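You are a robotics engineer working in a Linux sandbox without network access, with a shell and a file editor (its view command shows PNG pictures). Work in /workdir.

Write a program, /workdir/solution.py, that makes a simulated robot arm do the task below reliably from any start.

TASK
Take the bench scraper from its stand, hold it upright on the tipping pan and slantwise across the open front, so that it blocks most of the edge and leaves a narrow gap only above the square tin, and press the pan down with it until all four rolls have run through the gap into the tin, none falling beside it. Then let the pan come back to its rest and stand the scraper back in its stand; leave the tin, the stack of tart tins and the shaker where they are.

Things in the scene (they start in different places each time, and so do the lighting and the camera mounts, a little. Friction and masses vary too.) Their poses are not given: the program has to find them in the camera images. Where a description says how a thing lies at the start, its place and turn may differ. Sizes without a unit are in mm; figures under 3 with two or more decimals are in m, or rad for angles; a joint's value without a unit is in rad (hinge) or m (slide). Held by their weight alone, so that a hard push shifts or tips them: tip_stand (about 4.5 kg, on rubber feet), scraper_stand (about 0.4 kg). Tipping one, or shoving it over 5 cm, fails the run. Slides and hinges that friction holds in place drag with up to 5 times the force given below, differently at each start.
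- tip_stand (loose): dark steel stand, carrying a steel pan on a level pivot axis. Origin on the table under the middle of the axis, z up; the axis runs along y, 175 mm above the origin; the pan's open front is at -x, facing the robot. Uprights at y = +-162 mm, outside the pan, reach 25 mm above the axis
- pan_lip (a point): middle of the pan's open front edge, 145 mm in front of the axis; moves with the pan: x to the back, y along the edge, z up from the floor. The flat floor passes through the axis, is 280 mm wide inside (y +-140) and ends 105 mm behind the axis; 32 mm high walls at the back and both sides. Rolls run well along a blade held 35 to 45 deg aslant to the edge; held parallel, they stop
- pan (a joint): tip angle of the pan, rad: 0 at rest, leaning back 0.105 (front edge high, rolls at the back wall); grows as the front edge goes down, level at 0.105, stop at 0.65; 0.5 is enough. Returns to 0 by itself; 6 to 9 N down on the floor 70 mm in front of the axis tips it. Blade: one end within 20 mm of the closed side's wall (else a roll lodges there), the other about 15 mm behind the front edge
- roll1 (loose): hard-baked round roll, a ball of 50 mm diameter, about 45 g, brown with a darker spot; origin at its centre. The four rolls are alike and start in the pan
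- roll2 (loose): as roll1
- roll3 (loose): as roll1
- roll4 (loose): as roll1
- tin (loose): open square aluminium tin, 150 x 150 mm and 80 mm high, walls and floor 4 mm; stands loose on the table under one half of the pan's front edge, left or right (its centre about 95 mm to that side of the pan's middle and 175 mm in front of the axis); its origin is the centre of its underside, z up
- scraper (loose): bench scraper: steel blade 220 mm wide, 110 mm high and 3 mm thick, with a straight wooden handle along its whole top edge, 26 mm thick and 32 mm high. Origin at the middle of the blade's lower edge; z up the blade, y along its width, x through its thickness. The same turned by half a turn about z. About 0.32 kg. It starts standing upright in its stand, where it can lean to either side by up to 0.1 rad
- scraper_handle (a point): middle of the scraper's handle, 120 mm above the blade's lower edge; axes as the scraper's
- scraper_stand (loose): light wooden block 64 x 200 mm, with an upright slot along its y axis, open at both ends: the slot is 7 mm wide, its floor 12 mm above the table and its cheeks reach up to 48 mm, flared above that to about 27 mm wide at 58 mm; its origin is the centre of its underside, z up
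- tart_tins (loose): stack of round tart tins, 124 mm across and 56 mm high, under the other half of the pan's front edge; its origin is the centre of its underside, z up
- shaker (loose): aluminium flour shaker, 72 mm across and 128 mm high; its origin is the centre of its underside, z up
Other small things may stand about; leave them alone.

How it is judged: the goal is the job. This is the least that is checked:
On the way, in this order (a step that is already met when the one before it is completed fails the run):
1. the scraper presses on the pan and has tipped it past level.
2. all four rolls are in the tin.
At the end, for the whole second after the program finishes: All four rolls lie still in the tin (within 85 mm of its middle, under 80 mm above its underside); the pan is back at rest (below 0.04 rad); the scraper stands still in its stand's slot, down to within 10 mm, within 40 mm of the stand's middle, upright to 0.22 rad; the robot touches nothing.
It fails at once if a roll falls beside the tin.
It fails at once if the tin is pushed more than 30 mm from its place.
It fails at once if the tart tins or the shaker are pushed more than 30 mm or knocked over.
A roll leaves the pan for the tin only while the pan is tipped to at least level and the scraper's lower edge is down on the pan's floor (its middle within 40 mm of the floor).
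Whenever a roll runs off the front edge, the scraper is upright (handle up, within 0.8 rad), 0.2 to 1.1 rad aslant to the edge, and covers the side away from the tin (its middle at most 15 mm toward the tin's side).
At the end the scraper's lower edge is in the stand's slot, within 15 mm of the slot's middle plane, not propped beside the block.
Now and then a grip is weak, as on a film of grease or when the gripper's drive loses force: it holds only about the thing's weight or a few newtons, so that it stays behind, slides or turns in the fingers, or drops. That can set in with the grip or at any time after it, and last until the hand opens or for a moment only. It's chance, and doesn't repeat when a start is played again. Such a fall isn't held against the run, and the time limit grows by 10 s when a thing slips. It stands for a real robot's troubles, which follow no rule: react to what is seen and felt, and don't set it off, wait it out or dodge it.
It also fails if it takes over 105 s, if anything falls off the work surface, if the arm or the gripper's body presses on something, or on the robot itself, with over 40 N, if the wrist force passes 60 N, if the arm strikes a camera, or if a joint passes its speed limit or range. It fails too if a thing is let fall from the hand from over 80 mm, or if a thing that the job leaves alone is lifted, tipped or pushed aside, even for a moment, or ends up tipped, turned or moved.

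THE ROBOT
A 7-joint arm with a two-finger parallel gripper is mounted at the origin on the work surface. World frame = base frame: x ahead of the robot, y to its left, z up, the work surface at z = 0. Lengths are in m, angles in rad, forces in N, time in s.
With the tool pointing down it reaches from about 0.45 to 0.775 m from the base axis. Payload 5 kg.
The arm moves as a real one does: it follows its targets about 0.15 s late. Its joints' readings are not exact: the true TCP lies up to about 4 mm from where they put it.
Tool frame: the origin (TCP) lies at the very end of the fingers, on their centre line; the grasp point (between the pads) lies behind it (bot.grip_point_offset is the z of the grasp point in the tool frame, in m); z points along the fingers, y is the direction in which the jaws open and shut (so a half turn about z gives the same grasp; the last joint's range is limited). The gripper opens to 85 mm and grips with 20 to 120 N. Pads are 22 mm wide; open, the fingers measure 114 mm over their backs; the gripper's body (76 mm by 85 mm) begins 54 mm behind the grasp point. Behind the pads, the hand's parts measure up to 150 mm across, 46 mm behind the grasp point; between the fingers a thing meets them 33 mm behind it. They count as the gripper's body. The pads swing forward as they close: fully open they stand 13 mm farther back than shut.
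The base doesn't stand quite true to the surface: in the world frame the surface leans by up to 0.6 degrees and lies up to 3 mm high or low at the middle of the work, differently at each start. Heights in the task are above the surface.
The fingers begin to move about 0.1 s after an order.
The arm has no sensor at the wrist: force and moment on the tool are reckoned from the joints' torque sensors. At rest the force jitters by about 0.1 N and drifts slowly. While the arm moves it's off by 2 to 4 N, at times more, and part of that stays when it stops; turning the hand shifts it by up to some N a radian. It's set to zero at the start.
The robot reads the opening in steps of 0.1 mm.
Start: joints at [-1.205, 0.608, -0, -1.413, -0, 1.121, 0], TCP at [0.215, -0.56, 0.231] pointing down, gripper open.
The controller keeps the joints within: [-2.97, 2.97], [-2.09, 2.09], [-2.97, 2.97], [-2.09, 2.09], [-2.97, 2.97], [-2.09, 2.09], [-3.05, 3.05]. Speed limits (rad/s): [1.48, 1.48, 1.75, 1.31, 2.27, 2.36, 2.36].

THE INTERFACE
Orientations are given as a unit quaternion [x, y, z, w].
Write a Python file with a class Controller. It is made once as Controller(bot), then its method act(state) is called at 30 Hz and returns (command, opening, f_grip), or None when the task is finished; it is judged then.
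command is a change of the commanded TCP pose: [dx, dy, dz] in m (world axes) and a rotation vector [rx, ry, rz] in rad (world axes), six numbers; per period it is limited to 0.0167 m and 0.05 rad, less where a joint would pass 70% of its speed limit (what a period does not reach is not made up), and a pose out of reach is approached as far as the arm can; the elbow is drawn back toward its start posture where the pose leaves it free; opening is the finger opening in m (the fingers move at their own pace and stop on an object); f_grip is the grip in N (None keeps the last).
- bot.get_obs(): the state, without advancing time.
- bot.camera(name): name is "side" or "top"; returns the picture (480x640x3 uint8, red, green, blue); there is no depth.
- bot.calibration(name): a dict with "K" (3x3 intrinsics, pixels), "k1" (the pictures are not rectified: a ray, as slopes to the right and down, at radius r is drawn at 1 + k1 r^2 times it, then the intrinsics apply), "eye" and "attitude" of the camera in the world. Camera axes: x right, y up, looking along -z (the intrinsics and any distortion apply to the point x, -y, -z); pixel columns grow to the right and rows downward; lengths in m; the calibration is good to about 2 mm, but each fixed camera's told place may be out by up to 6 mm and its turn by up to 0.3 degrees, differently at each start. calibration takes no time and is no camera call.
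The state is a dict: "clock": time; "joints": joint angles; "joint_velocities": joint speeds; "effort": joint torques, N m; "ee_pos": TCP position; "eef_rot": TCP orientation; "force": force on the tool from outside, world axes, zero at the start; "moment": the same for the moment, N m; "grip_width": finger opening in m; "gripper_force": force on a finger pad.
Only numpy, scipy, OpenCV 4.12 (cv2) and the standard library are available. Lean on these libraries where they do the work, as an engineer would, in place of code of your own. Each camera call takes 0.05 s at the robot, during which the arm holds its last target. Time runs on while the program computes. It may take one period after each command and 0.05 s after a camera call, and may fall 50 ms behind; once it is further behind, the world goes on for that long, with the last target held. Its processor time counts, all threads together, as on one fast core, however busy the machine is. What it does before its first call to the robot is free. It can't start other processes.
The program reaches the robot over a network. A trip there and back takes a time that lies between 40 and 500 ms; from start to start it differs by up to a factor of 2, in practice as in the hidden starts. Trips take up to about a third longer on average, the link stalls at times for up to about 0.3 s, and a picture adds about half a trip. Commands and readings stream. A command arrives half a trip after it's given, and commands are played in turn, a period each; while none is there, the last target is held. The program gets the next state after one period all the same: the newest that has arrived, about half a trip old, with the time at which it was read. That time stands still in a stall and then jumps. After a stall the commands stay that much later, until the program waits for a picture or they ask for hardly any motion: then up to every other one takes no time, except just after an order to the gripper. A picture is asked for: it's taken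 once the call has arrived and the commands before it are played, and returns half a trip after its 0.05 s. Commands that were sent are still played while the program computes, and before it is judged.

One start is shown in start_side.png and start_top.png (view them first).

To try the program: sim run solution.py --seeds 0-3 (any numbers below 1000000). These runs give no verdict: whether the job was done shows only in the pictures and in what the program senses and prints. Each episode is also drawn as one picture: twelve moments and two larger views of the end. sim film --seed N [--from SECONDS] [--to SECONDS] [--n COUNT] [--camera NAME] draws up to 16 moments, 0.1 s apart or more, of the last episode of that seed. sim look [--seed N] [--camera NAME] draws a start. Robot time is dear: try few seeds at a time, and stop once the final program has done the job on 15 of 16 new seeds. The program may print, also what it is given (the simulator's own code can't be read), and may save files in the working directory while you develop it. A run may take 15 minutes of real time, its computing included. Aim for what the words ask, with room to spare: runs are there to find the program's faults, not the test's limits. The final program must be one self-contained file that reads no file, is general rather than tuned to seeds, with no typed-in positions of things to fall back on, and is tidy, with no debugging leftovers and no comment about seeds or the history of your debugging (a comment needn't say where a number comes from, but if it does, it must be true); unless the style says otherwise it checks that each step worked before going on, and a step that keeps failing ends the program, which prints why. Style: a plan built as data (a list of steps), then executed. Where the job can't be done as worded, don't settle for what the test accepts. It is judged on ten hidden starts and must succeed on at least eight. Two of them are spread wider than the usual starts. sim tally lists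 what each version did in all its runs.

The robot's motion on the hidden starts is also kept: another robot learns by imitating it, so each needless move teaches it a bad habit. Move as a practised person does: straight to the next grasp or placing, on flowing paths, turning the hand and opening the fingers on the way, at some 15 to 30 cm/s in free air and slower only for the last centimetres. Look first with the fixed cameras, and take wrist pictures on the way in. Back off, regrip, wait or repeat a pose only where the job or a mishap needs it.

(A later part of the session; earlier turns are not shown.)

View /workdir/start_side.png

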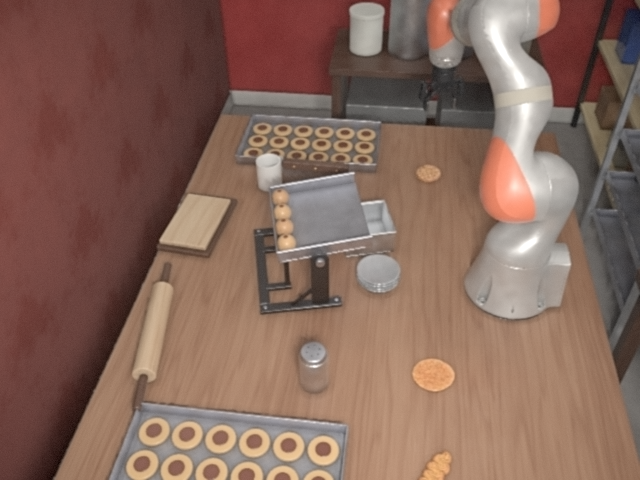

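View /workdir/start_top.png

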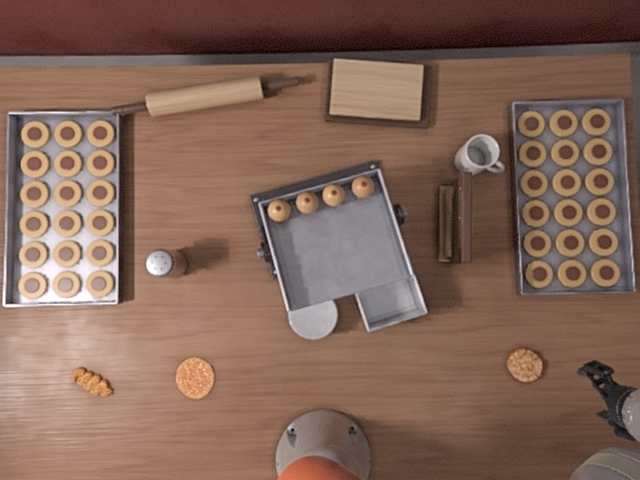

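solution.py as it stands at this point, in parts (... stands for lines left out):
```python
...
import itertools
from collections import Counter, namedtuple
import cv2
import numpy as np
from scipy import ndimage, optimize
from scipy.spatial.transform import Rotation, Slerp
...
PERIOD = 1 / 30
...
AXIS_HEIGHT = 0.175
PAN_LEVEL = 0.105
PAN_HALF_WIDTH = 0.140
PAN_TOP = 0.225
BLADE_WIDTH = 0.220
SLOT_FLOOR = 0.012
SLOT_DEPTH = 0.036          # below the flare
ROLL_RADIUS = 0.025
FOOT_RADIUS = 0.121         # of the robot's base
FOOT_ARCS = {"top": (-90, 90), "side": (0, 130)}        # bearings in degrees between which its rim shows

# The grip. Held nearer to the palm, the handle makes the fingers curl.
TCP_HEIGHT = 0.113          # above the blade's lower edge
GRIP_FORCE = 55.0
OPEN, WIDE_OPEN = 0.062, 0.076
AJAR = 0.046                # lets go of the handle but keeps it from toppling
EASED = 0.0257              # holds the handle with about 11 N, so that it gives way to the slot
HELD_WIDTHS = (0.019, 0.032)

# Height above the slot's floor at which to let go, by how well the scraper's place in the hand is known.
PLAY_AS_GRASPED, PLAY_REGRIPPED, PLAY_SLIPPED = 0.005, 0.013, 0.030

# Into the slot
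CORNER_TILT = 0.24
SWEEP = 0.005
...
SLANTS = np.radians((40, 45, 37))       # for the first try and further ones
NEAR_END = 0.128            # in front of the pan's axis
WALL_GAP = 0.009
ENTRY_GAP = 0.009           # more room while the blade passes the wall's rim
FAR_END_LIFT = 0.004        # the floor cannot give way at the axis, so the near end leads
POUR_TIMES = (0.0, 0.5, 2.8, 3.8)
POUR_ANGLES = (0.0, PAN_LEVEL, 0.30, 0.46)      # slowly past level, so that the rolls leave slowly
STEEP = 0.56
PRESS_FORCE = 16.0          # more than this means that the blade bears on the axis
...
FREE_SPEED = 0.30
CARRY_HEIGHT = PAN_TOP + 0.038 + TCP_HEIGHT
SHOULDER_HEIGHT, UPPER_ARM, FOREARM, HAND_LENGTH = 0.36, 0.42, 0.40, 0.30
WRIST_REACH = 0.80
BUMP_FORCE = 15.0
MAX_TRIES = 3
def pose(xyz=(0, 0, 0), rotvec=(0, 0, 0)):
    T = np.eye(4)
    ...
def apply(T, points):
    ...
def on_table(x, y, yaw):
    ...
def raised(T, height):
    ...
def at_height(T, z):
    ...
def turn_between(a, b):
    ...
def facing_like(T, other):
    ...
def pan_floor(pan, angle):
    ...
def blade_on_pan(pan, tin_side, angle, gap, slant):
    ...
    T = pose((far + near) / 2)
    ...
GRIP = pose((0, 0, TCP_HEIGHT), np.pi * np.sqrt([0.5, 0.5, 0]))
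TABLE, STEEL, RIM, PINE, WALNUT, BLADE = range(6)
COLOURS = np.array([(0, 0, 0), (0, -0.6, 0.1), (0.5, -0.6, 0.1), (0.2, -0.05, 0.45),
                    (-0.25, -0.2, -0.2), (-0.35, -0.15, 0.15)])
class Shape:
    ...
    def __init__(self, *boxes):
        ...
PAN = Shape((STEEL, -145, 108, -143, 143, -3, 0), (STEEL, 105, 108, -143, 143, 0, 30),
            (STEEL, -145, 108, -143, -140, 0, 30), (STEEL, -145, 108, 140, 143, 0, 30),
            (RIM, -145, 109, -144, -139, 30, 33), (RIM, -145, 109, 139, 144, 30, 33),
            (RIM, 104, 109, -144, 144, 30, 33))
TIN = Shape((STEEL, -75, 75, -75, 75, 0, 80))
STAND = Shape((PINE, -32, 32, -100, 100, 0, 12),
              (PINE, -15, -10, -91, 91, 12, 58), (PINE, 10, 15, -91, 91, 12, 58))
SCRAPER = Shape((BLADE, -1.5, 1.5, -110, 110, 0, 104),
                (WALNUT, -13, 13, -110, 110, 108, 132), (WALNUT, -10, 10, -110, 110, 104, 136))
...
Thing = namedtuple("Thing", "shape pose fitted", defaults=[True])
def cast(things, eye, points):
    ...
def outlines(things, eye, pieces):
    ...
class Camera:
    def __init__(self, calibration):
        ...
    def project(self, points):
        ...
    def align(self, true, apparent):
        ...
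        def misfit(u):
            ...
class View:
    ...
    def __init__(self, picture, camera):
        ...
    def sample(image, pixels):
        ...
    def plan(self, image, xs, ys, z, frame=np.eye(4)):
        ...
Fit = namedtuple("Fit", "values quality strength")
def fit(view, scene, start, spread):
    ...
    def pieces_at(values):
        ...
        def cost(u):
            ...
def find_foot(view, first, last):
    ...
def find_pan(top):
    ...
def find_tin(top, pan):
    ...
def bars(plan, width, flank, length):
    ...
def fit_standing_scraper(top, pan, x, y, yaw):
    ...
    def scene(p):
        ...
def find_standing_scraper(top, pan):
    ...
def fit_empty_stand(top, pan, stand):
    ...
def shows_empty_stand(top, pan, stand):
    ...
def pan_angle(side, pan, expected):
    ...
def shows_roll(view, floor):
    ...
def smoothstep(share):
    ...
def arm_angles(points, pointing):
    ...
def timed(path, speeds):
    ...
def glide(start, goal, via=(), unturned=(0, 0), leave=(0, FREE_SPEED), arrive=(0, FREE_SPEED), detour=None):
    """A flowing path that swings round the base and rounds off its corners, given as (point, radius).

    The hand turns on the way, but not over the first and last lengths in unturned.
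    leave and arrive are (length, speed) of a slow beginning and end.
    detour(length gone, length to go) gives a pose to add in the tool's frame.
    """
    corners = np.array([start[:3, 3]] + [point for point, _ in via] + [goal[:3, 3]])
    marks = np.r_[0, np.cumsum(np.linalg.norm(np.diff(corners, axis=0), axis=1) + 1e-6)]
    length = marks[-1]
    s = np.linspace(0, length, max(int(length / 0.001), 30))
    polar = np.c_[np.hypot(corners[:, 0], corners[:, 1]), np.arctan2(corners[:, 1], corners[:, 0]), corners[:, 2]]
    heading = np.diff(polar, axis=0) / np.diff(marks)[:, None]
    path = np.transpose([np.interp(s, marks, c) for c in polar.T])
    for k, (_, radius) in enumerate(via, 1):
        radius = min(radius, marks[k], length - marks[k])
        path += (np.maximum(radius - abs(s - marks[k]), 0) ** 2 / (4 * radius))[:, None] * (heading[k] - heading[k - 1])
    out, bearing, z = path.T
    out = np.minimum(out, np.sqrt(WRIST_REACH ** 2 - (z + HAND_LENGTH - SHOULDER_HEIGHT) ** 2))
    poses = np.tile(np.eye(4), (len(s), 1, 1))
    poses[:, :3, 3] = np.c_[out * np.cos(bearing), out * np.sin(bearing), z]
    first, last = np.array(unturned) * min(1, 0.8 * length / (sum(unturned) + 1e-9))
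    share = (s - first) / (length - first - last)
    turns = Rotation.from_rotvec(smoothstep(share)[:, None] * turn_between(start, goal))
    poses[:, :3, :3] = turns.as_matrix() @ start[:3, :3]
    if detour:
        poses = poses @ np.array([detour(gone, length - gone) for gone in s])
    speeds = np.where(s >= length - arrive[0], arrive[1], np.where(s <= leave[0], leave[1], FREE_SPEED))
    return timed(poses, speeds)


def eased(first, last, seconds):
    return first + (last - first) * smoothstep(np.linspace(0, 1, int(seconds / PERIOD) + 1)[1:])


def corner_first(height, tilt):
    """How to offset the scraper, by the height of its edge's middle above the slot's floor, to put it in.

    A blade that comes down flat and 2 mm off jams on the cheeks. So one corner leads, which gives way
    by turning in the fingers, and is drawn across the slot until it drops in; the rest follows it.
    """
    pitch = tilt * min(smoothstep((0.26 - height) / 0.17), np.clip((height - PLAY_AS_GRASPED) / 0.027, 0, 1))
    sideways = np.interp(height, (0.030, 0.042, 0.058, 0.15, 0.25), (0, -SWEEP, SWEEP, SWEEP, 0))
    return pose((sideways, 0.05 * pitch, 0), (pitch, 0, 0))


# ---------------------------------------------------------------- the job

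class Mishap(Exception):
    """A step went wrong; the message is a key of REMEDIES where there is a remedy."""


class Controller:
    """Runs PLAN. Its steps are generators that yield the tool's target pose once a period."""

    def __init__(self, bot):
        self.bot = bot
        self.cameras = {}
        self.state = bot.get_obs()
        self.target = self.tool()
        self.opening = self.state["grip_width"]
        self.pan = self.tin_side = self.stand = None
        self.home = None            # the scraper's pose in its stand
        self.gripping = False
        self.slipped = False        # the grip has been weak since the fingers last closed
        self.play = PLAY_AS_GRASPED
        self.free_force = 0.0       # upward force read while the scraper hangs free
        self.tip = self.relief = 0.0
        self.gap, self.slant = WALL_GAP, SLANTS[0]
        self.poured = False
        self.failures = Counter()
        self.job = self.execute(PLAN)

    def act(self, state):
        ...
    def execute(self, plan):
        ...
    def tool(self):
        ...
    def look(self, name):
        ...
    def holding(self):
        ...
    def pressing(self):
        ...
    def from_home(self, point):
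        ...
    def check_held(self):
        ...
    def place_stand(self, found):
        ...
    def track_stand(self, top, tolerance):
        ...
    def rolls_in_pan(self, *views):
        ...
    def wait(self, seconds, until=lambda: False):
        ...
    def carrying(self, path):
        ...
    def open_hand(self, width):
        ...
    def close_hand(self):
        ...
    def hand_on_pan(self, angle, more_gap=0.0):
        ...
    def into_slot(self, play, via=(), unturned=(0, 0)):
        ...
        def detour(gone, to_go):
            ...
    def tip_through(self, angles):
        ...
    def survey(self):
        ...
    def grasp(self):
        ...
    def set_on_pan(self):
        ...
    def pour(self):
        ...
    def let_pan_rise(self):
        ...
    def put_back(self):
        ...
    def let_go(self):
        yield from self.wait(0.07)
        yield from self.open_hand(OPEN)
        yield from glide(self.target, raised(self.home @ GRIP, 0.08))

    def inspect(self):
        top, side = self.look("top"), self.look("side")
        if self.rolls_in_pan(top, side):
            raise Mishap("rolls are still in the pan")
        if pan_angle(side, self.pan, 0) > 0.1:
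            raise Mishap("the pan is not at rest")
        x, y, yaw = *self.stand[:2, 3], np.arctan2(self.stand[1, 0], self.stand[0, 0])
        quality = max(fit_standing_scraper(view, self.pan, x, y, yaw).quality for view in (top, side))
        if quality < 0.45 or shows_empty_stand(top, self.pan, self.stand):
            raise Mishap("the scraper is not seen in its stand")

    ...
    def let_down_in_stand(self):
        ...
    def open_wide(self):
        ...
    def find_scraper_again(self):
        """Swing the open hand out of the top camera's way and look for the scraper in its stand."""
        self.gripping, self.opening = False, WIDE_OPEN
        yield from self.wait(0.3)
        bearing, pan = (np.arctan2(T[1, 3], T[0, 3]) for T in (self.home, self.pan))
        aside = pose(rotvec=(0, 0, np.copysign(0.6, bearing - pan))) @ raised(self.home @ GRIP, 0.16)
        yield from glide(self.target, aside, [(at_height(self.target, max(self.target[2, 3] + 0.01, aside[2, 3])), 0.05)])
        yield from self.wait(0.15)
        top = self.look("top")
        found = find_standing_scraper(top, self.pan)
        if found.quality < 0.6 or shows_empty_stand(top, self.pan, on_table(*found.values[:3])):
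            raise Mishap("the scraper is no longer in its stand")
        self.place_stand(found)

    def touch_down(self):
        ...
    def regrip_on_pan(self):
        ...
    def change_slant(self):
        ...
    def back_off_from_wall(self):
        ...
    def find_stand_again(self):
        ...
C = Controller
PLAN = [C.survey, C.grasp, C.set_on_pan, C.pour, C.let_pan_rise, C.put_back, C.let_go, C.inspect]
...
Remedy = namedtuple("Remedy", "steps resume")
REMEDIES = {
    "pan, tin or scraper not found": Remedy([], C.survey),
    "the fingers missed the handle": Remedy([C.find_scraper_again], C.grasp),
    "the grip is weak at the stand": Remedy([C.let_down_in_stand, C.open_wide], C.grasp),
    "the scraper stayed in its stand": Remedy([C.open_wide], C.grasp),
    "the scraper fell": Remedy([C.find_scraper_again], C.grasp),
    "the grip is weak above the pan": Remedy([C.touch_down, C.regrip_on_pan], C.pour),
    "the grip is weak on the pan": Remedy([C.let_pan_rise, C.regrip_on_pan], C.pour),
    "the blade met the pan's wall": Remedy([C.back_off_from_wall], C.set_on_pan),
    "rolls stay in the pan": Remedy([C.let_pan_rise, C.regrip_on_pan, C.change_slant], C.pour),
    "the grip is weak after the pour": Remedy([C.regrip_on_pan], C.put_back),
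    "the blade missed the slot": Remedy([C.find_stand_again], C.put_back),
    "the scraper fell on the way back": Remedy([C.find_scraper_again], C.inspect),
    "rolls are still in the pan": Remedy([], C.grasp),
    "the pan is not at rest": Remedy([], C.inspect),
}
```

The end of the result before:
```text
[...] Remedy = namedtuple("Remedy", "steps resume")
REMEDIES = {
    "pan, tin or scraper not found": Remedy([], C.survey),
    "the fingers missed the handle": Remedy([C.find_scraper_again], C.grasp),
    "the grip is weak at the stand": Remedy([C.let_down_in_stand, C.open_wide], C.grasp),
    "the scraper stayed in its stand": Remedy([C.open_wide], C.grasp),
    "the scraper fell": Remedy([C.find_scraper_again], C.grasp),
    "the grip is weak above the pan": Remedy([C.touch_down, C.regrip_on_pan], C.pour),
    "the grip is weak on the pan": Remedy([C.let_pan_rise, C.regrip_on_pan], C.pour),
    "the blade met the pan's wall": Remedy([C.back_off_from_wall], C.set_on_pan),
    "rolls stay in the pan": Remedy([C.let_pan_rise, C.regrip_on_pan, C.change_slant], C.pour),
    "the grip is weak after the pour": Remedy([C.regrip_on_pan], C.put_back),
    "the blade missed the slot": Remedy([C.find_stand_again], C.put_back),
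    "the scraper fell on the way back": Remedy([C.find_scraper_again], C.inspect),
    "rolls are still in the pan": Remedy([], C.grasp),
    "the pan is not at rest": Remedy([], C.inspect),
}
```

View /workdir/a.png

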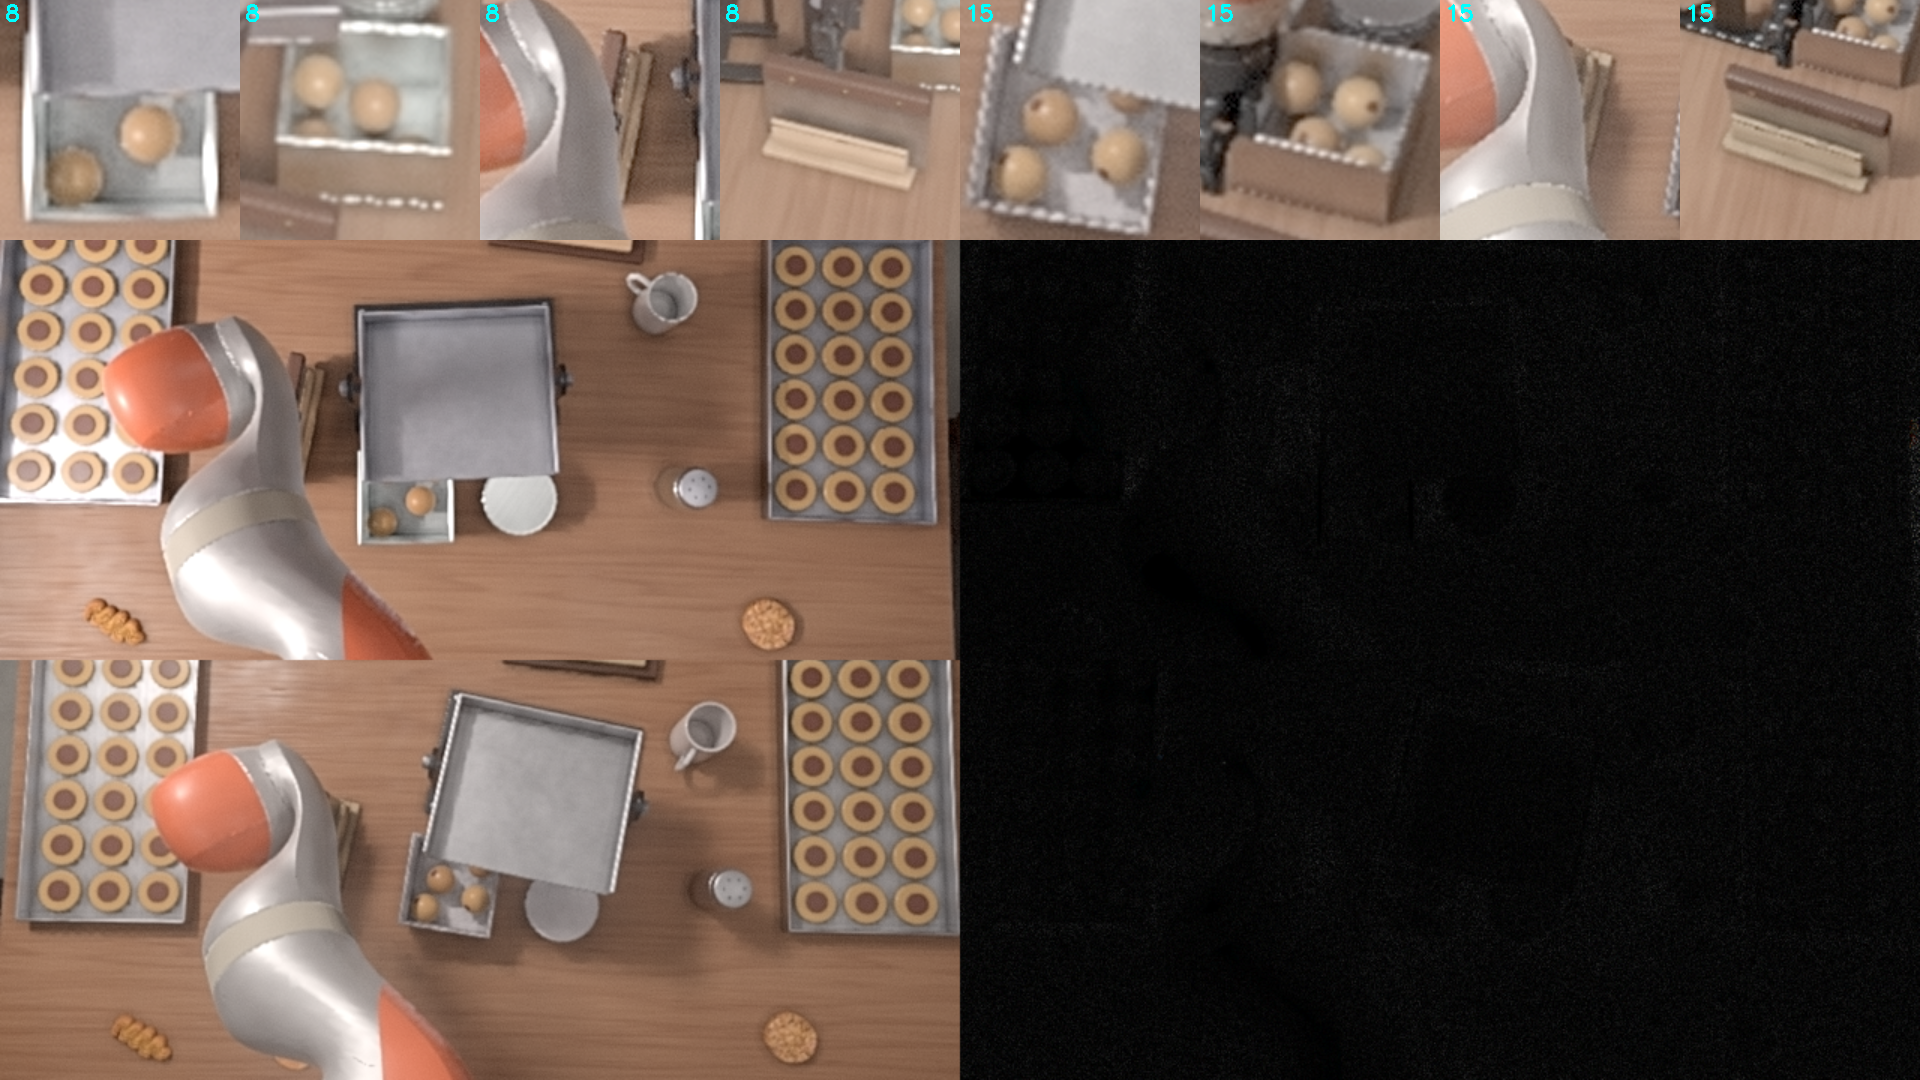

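```bash
cd /workdir; python3 - <<'E'
s=open('solution.py').read()
def rep(a,b):
    global s
    assert s.count(a)==1,a
    s=s.replace(a,b)
rep("the handle makes the fingers curl.","the handle can touch the finger links.")
rep("with about 11 N","with 10 to 15 N")
rep("flat and 2 mm off jams on","flat and a little off can jam on")
rep('''"""Runs PLAN. Its steps are generators that yield the tool's target pose once a period."""''','''"""Runs PLAN. A step that moves the robot is a generator, yielding the tool's target pose once a period."""''')
rep('''        yield from glide(self.target, aside, [(at_height(self.target, max(self.target[2, 3] + 0.01, aside[2, 3])), 0.05)])
''','''        above = at_height(self.target, max(self.target[2, 3] + 0.01, aside[2, 3]))
        yield from glide(self.target, aside, [(above, 0.05)])
''')
rep('''        path += (np.maximum(radius - abs(s - marks[k]), 0) ** 2 / (4 * radius))[:, None] * (heading[k] - heading[k - 1])
''','''        rounding = np.maximum(radius - abs(s - marks[k]), 0) ** 2 / (4 * radius)
        path += rounding[:, None] * (heading[k] - heading[k - 1])
''')
rep('''        x, y, yaw = *self.stand[:2, 3], np.arctan2(self.stand[1, 0], self.stand[0, 0])
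''','''        (x, y), yaw = self.stand[:2, 3], np.arctan2(self.stand[1, 0], self.stand[0, 0])
''')
rep("        self.tip = self.relief = 0.0\n","        self.tip = 0.0              # the pan's angle, as commanded\n        self.relief = 0.0           # how much higher than planned the hand works on the pan\n")
rep('''        yield from self.wait(0.07)
''','''        yield from self.wait(0.07)      # the arm lags more than the fingers do
''')
open('solution.py','w').write(s)
E
awk 'length>120' solution.py; python3 -m pyflakes solution.py 2>&1 | head; for w in $(grep -oE '^[A-Z_]{3,}' solution.py | sort -u); do [ $(grep -cw $w solution.py) -lt 2 ] && echo unused $w; done
sim run solution.py --seeds 100-107 | tee f1.log | grep -v printed
```

```text
seed 100: ran (21.13 s, 0.41 s of it while the program computed)
  peaks (forces smoothed over 0.04 s; joint_speed as a share of its limit): {'wrist_N': 7.13, 'joint_speed': 0.56}
    Done: the pan is empty and at rest, and the scraper is in its stand
seed 101: ran (18.18 s, 0.4 s of it while the program computed)
  peaks (forces smoothed over 0.04 s; joint_speed as a share of its limit): {'wrist_N': 8.45, 'joint_speed': 0.62}
    Done: the pan is empty and at rest, and the scraper is in its stand
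seed 102: ran (19.22 s, 0.46 s of it while the program computed)
  peaks (forces smoothed over 0.04 s; joint_speed as a share of its limit): {'wrist_N': 8.2, 'joint_speed': 0.56}
    Done: the pan is empty and at rest, and the scraper is in its stand
seed 103: ran (18.68 s, 0.42 s of it while the program computed)
  peaks (forces smoothed over 0.04 s; joint_speed as a share of its limit): {'wrist_N': 12.32, 'joint_speed': 0.49}
    Done: the pan is empty and at rest, and the scraper is in its stand
seed 104: ran (20.13 s, 0.41 s of it while the program computed)
  peaks (forces smoothed over 0.04 s; joint_speed as a share of its limit): {'wrist_N': 6.95, 'joint_speed': 0.62}
    Done: the pan is empty and at rest, and the scraper is in its stand
seed 105: ran (19.71 s, 0.42 s of it while the program computed)
  peaks (forces smoothed over 0.04 s; joint_speed as a share of its limit): {'wrist_N': 8.82, 'joint_speed': 0.56}
    Done: the pan is empty and at rest, and the scraper is in its stand
seed 106: ran (21.27 s, 0.43 s of it while the program computed)
  peaks (forces smoothed over 0.04 s; joint_speed as a share of its limit): {'wrist_N': 6.93, 'joint_speed': 0.57}
    Done: the pan is empty and at rest, and the scraper is in its stand
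seed 107: ran (19.04 s, 0.43 s of it while the program computed)
  peaks (forces smoothed over 0.04 s; joint_speed as a share of its limit): {'wrist_N': 8.18, 'joint_speed': 0.57}
    Done: the pan is empty and at rest, and the scraper is in its stand
seed 100 drawn, picture: /workdir/pics/film_55_100.png
seed 101 drawn, picture: /workdir/pics/film_55_101.png
seed 102 drawn, picture: /workdir/pics/film_55_102.png
seed 103 drawn, picture: /workdir/pics/film_55_103.png
seed 104 drawn, picture: /workdir/pics/film_55_104.png
seed 105 drawn, picture: /workdir/pics/film_55_105.png
seed 106 drawn, picture: /workdir/pics/film_55_106.png
seed 107 drawn, picture: /workdir/pics/film_55_107.png
8 run
```

```bash
cd /workdir; sim run solution.py --seeds 108-115 | tee f2.log | grep -v -e printed -e drawn; cat > ends.py <<'E'
import cv2,glob,sys,numpy as np,os
A=[]
for s in sys.argv[2:]:
    f=max(glob.glob(f'pics/film_*_{s}.png'),key=os.path.getmtime); im=cv2.imread(f)
    a=np.hstack([im[790:1030,120:480],im[790:1050,770:1060][10:250]]); a=cv2.resize(a,None,fx=1.45,fy=1.45,interpolation=cv2.INTER_CUBIC)
    cv2.putText(a,s,(5,25),0,.8,(255,255,0),2); A.append(a)
cv2.imwrite(sys.argv[1],np.vstack([np.hstack(A[k:k+2]) for k in range(0,len(A),2)]))
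E
python3 ends.py e1.png $(seq 100 107); python3 ends.py e2.png $(seq 108 115); sim tally | tail -4
```

View /workdir/e1.png

View /workdir/e2.png

```text
seed 108: ran (18.06 s, 0.46 s of it while the program computed)
  peaks (forces smoothed over 0.04 s; joint_speed as a share of its limit): {'wrist_N': 7.46, 'joint_speed': 0.62}
    Done: the pan is empty and at rest, and the scraper is in its stand
seed 109: ran (19.92 s, 0.83 s of it while the program computed)
  peaks (forces smoothed over 0.04 s; joint_speed as a share of its limit): {'wrist_N': 9.61, 'joint_speed': 0.56}
    Done: the pan is empty and at rest, and the scraper is in its stand
seed 110: ran (21.72 s, 0.43 s of it while the program computed)
  peaks (forces smoothed over 0.04 s; joint_speed as a share of its limit): {'wrist_N': 7.27, 'joint_speed': 0.56}
    Done: the pan is empty and at rest, and the scraper is in its stand
seed 111: ran (21.92 s, 0.61 s of it while the program computed)
  peaks (forces smoothed over 0.04 s; joint_speed as a share of its limit): {'wrist_N': 10.65, 'joint_speed': 0.56}
    Done: the pan is empty and at rest, and the scraper is in its stand
seed 112: ran (18.87 s, 0.54 s of it while the program computed)
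  peaks (forces smoothed over 0.04 s; joint_speed as a share of its limit): {'wrist_N': 9.72, 'joint_speed': 0.47}
    Done: the pan is empty and at rest, and the scraper is in its stand
seed 113: ran (21.17 s, 0.42 s of it while the program computed)
  peaks (forces smoothed over 0.04 s; joint_speed as a share of its limit): {'wrist_N': 6.84, 'joint_speed': 0.58}
    Done: the pan is empty and at rest, and the scraper is in its stand
seed 114: ran (20.67 s, 0.42 s of it while the program computed)
  peaks (forces smoothed over 0.04 s; joint_speed as a share of its limit): {'wrist_N': 10.68, 'joint_speed': 0.53}
    Done: the pan is empty and at rest, and the scraper is in its stand
seed 115: ran (21.92 s, 0.51 s of it while the program computed)
  peaks (forces smoothed over 0.04 s; joint_speed as a share of its limit): {'wrist_N': 7.7, 'joint_speed': 0.57}
    Done: the pan is empty and at rest, and the scraper is in its stand
8 run
version 10, dev.py: 2 runs, on seeds 2,9; peak wrist force 8 N, highest fall 1 mm, largest shift of a thing to be left alone 0 mm
version 11, dev.py: 6 runs, on seeds 4,6,11-14; peak wrist force 12 N, highest fall 124 mm, largest shift of a thing to be left alone 2 mm
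version 12, dev.py: 2 runs, on seeds 8,15; peak wrist force 13 N, highest fall 106 mm, largest shift of a thing to be left alone 1 mm
version 13, solution.py as it stands: 16 runs, on seeds 100-115; peak wrist force 12 N, highest fall 128 mm, largest shift of a thing to be left alone 2 mm
```

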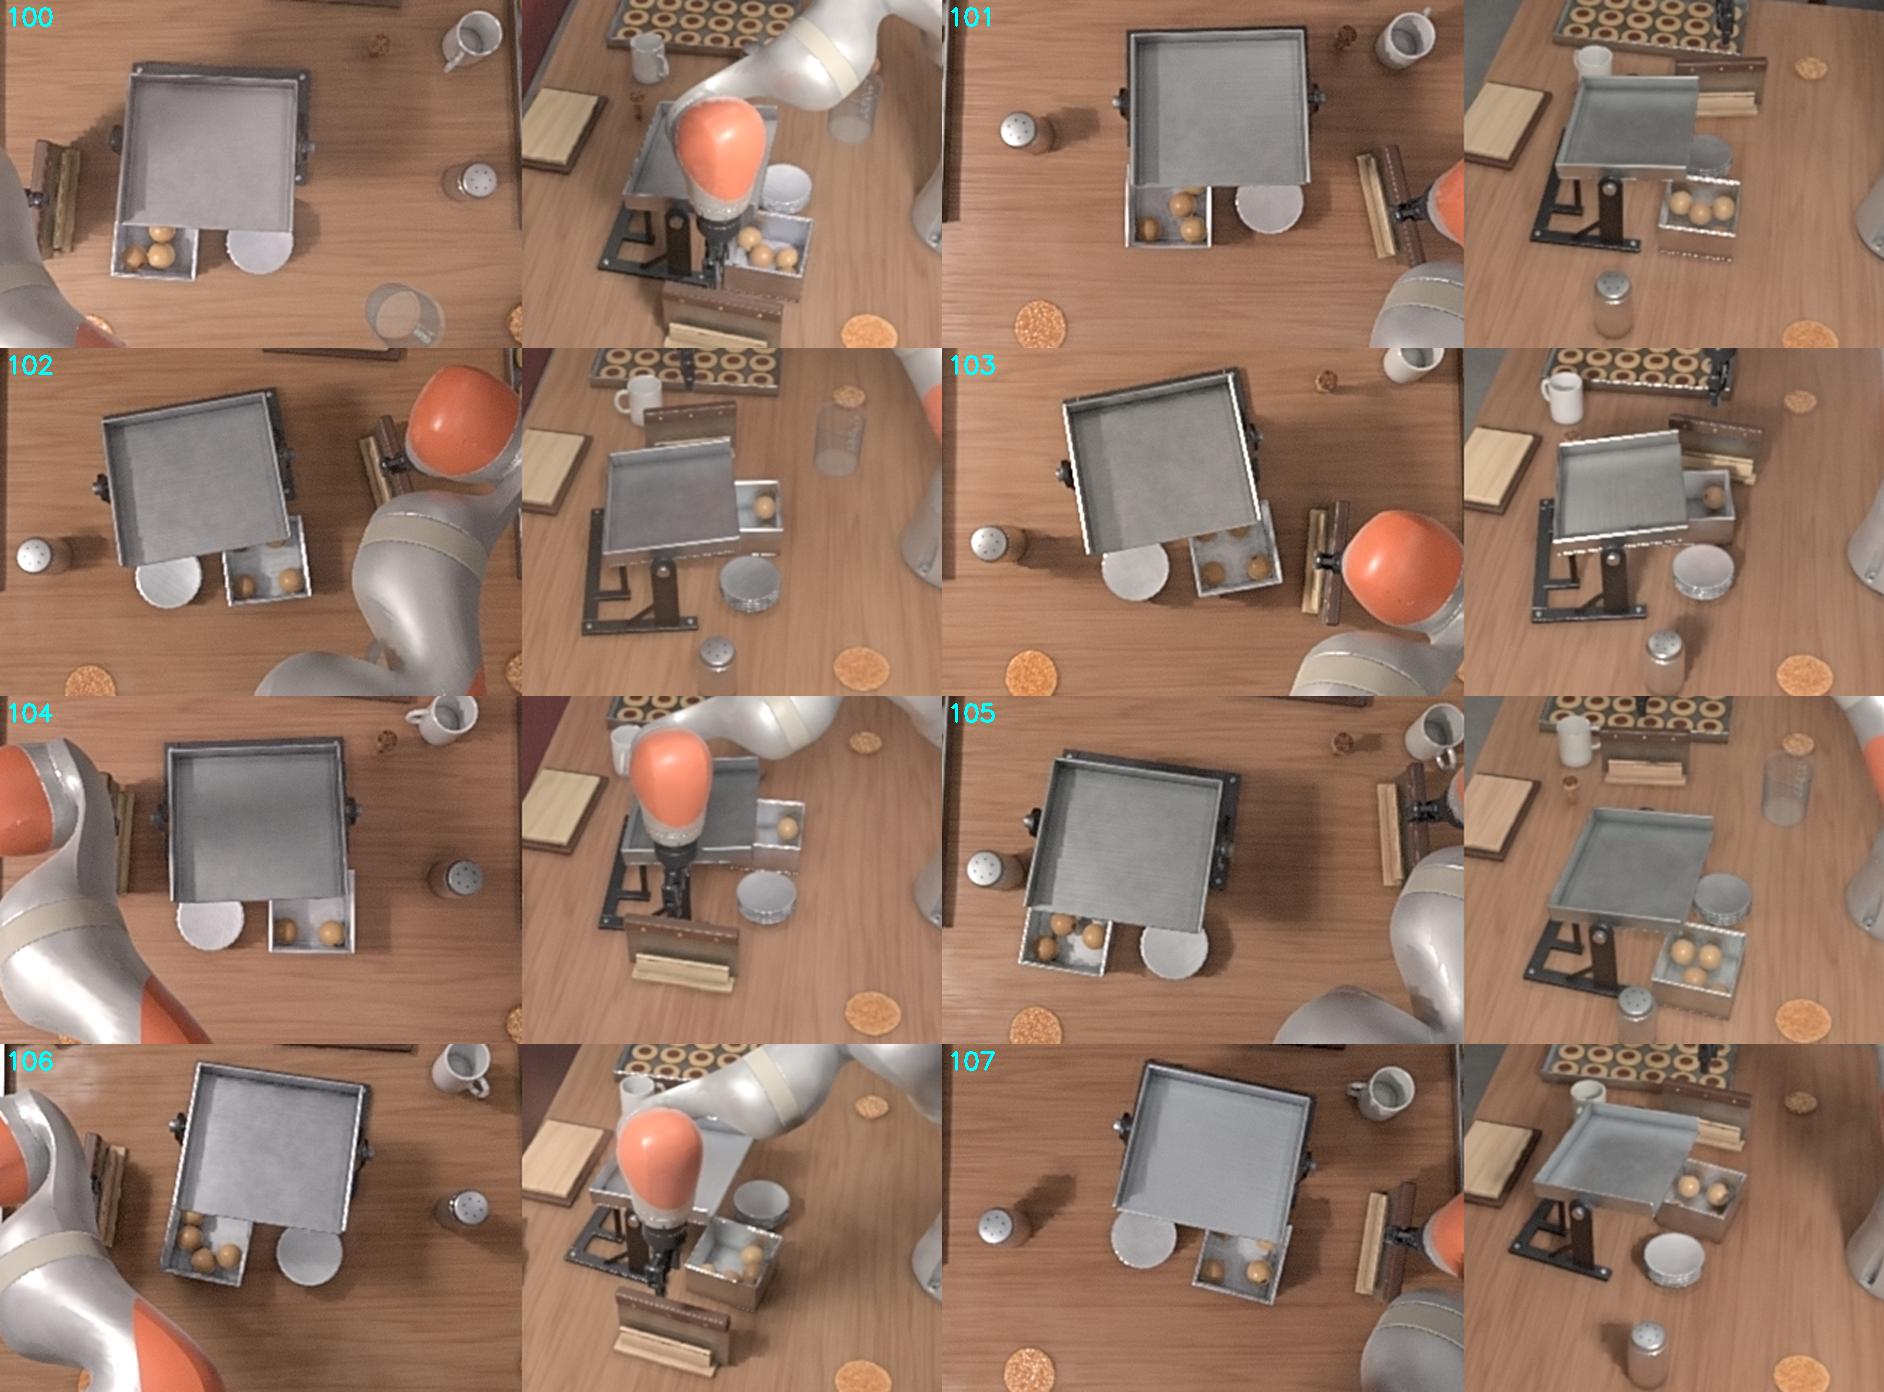

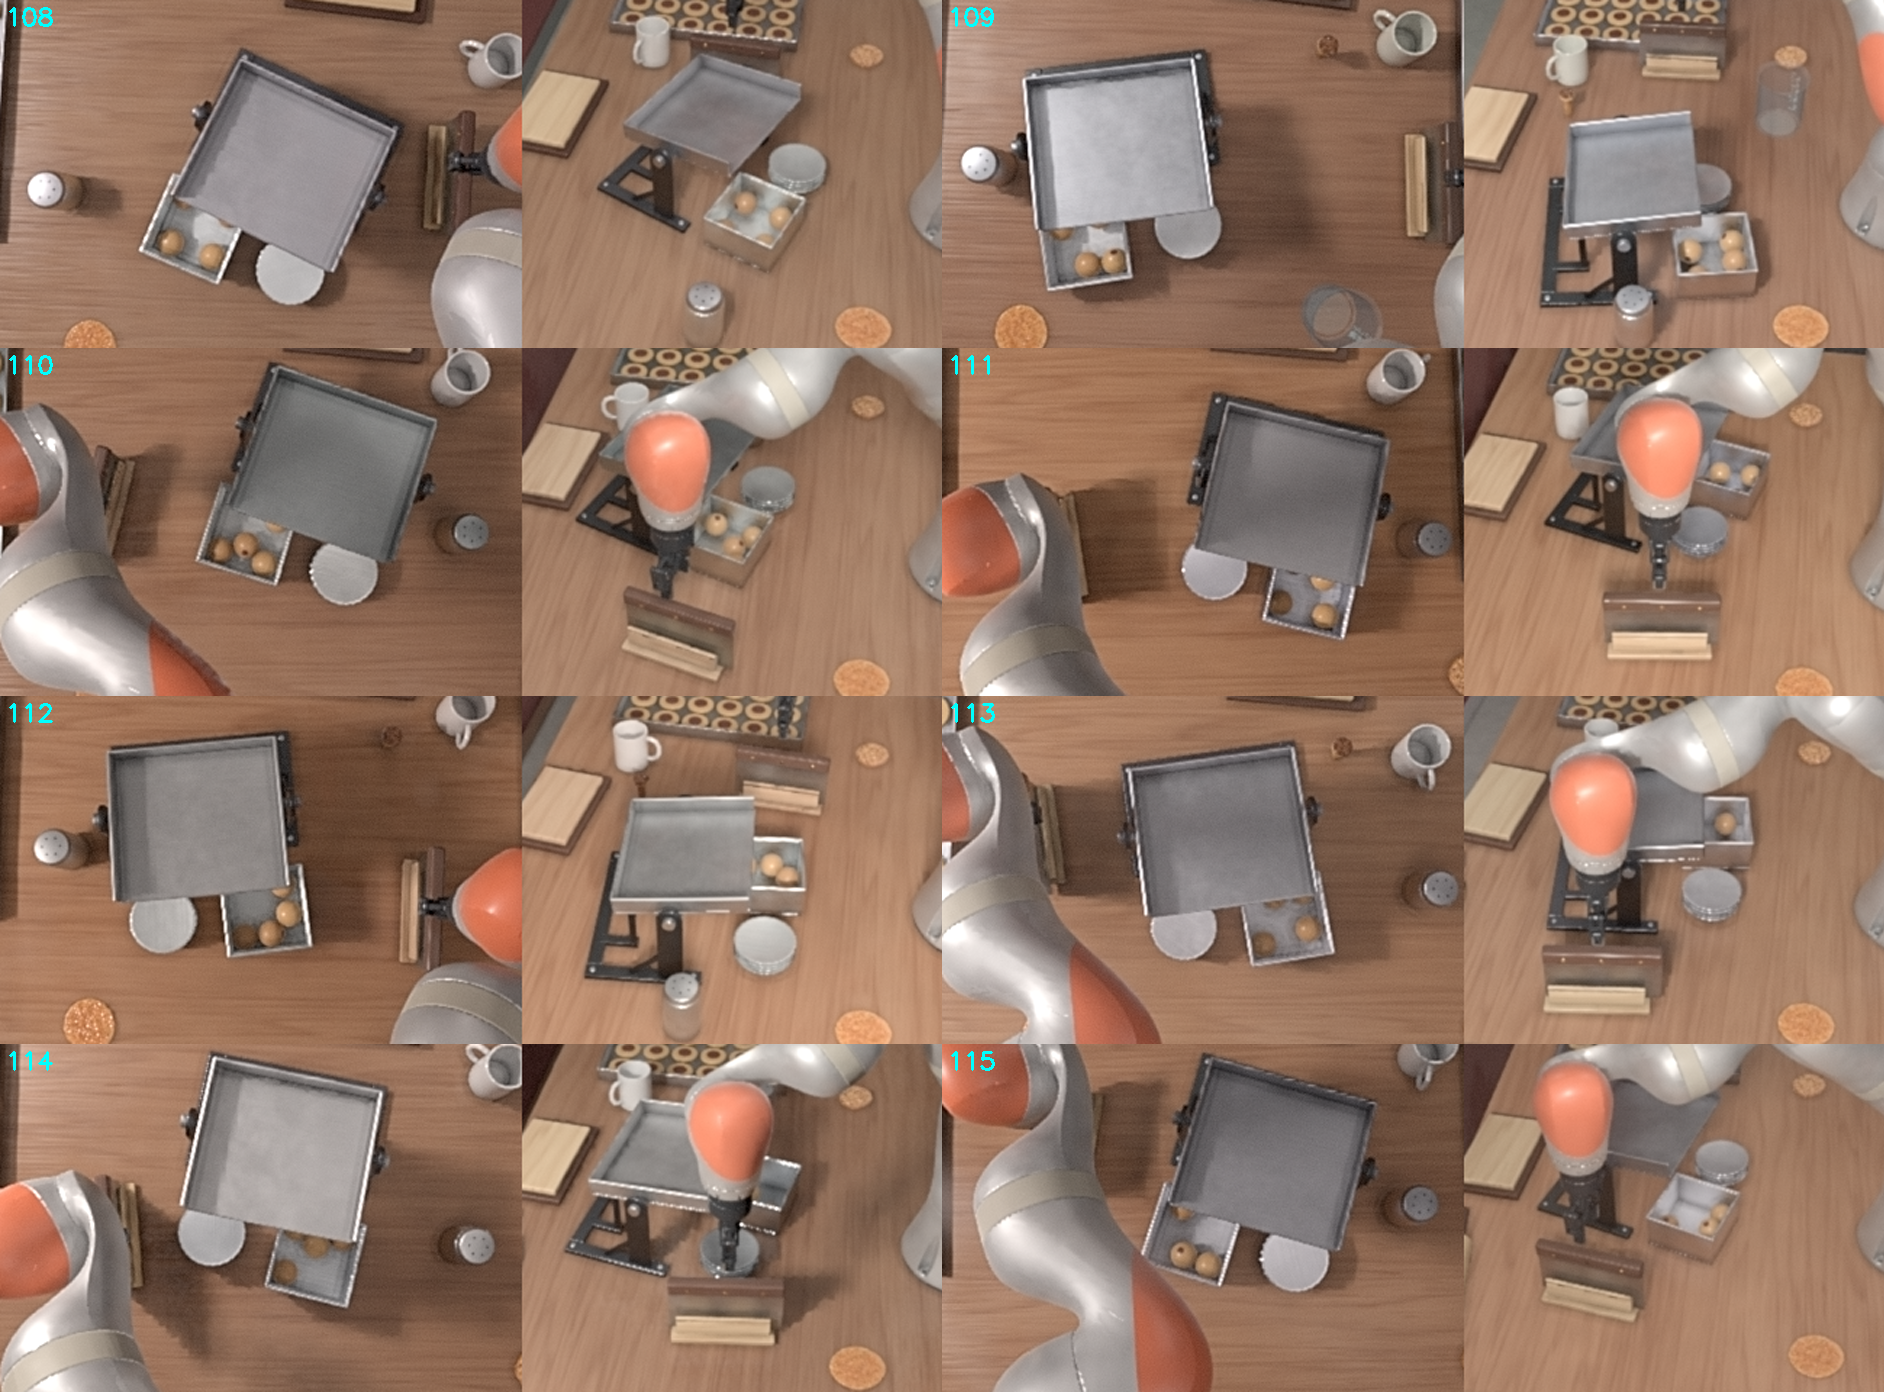

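```bash
cd /workdir; for s in 101 108; do sim film --seed $s --from 16.9 --to 18.0 --n 2 --camera top; done; python3 - <<'E'
import cv2,glob,os,numpy as np
A=[]
for s in (101,108):
    im=cv2.imread(max(glob.glob(f'pics/part_*_{s}.png'),key=os.path.getmtime)); w=im.shape[1]//2
    a,b=im[:,:w],im[:,w:2*w]; A.append(np.hstack([a,b,cv2.multiply(cv2.absdiff(a,b),(3,3,3,0))]))
cv2.imwrite('a.png',np.vstack(A))
E
grep -nE 'open\(|pickle|seed|^import|^from|print' solution.py; sim tally | tail -1
```

View /workdir/a.png

```text
picture: /workdir/pics/part_5_101.png
picture: /workdir/pics/part_6_108.png
7:import itertools
8:from collections import Counter, namedtuple
10:import cv2
11:import numpy as np
12:from scipy import ndimage, optimize
13:from scipy.spatial.transform import Rotation, Slerp
274:            popsize=20, maxiter=35, tol=1e-4, polish=False, vectorized=True, updating="deferred", seed=0)
532:                    print(f"Gave up at {step.__name__}: {reason}")
534:                print(f"Mishap at {step.__name__}: {reason}")
537:        print("Done: the pan is empty and at rest, and the scraper is in its stand")
version 13, solution.py as it stands: 16 runs, on seeds 100-115; peak wrist force 12 N, highest fall 128 mm, largest shift of a thing to be left alone 2 mm
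```

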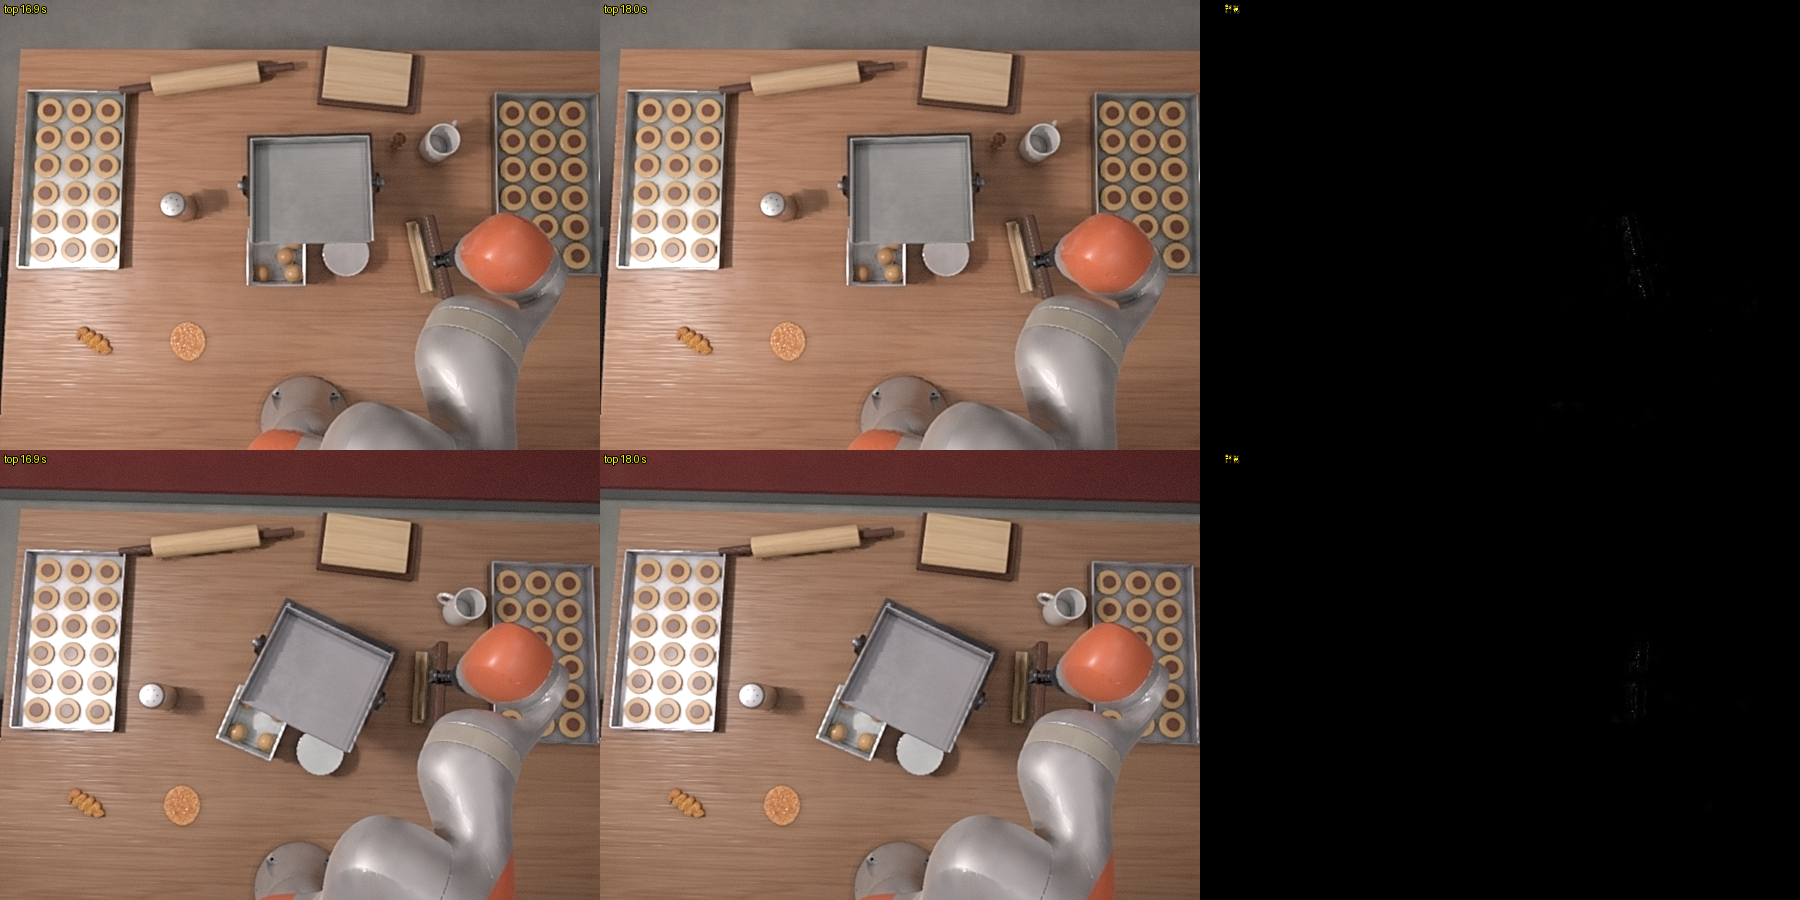

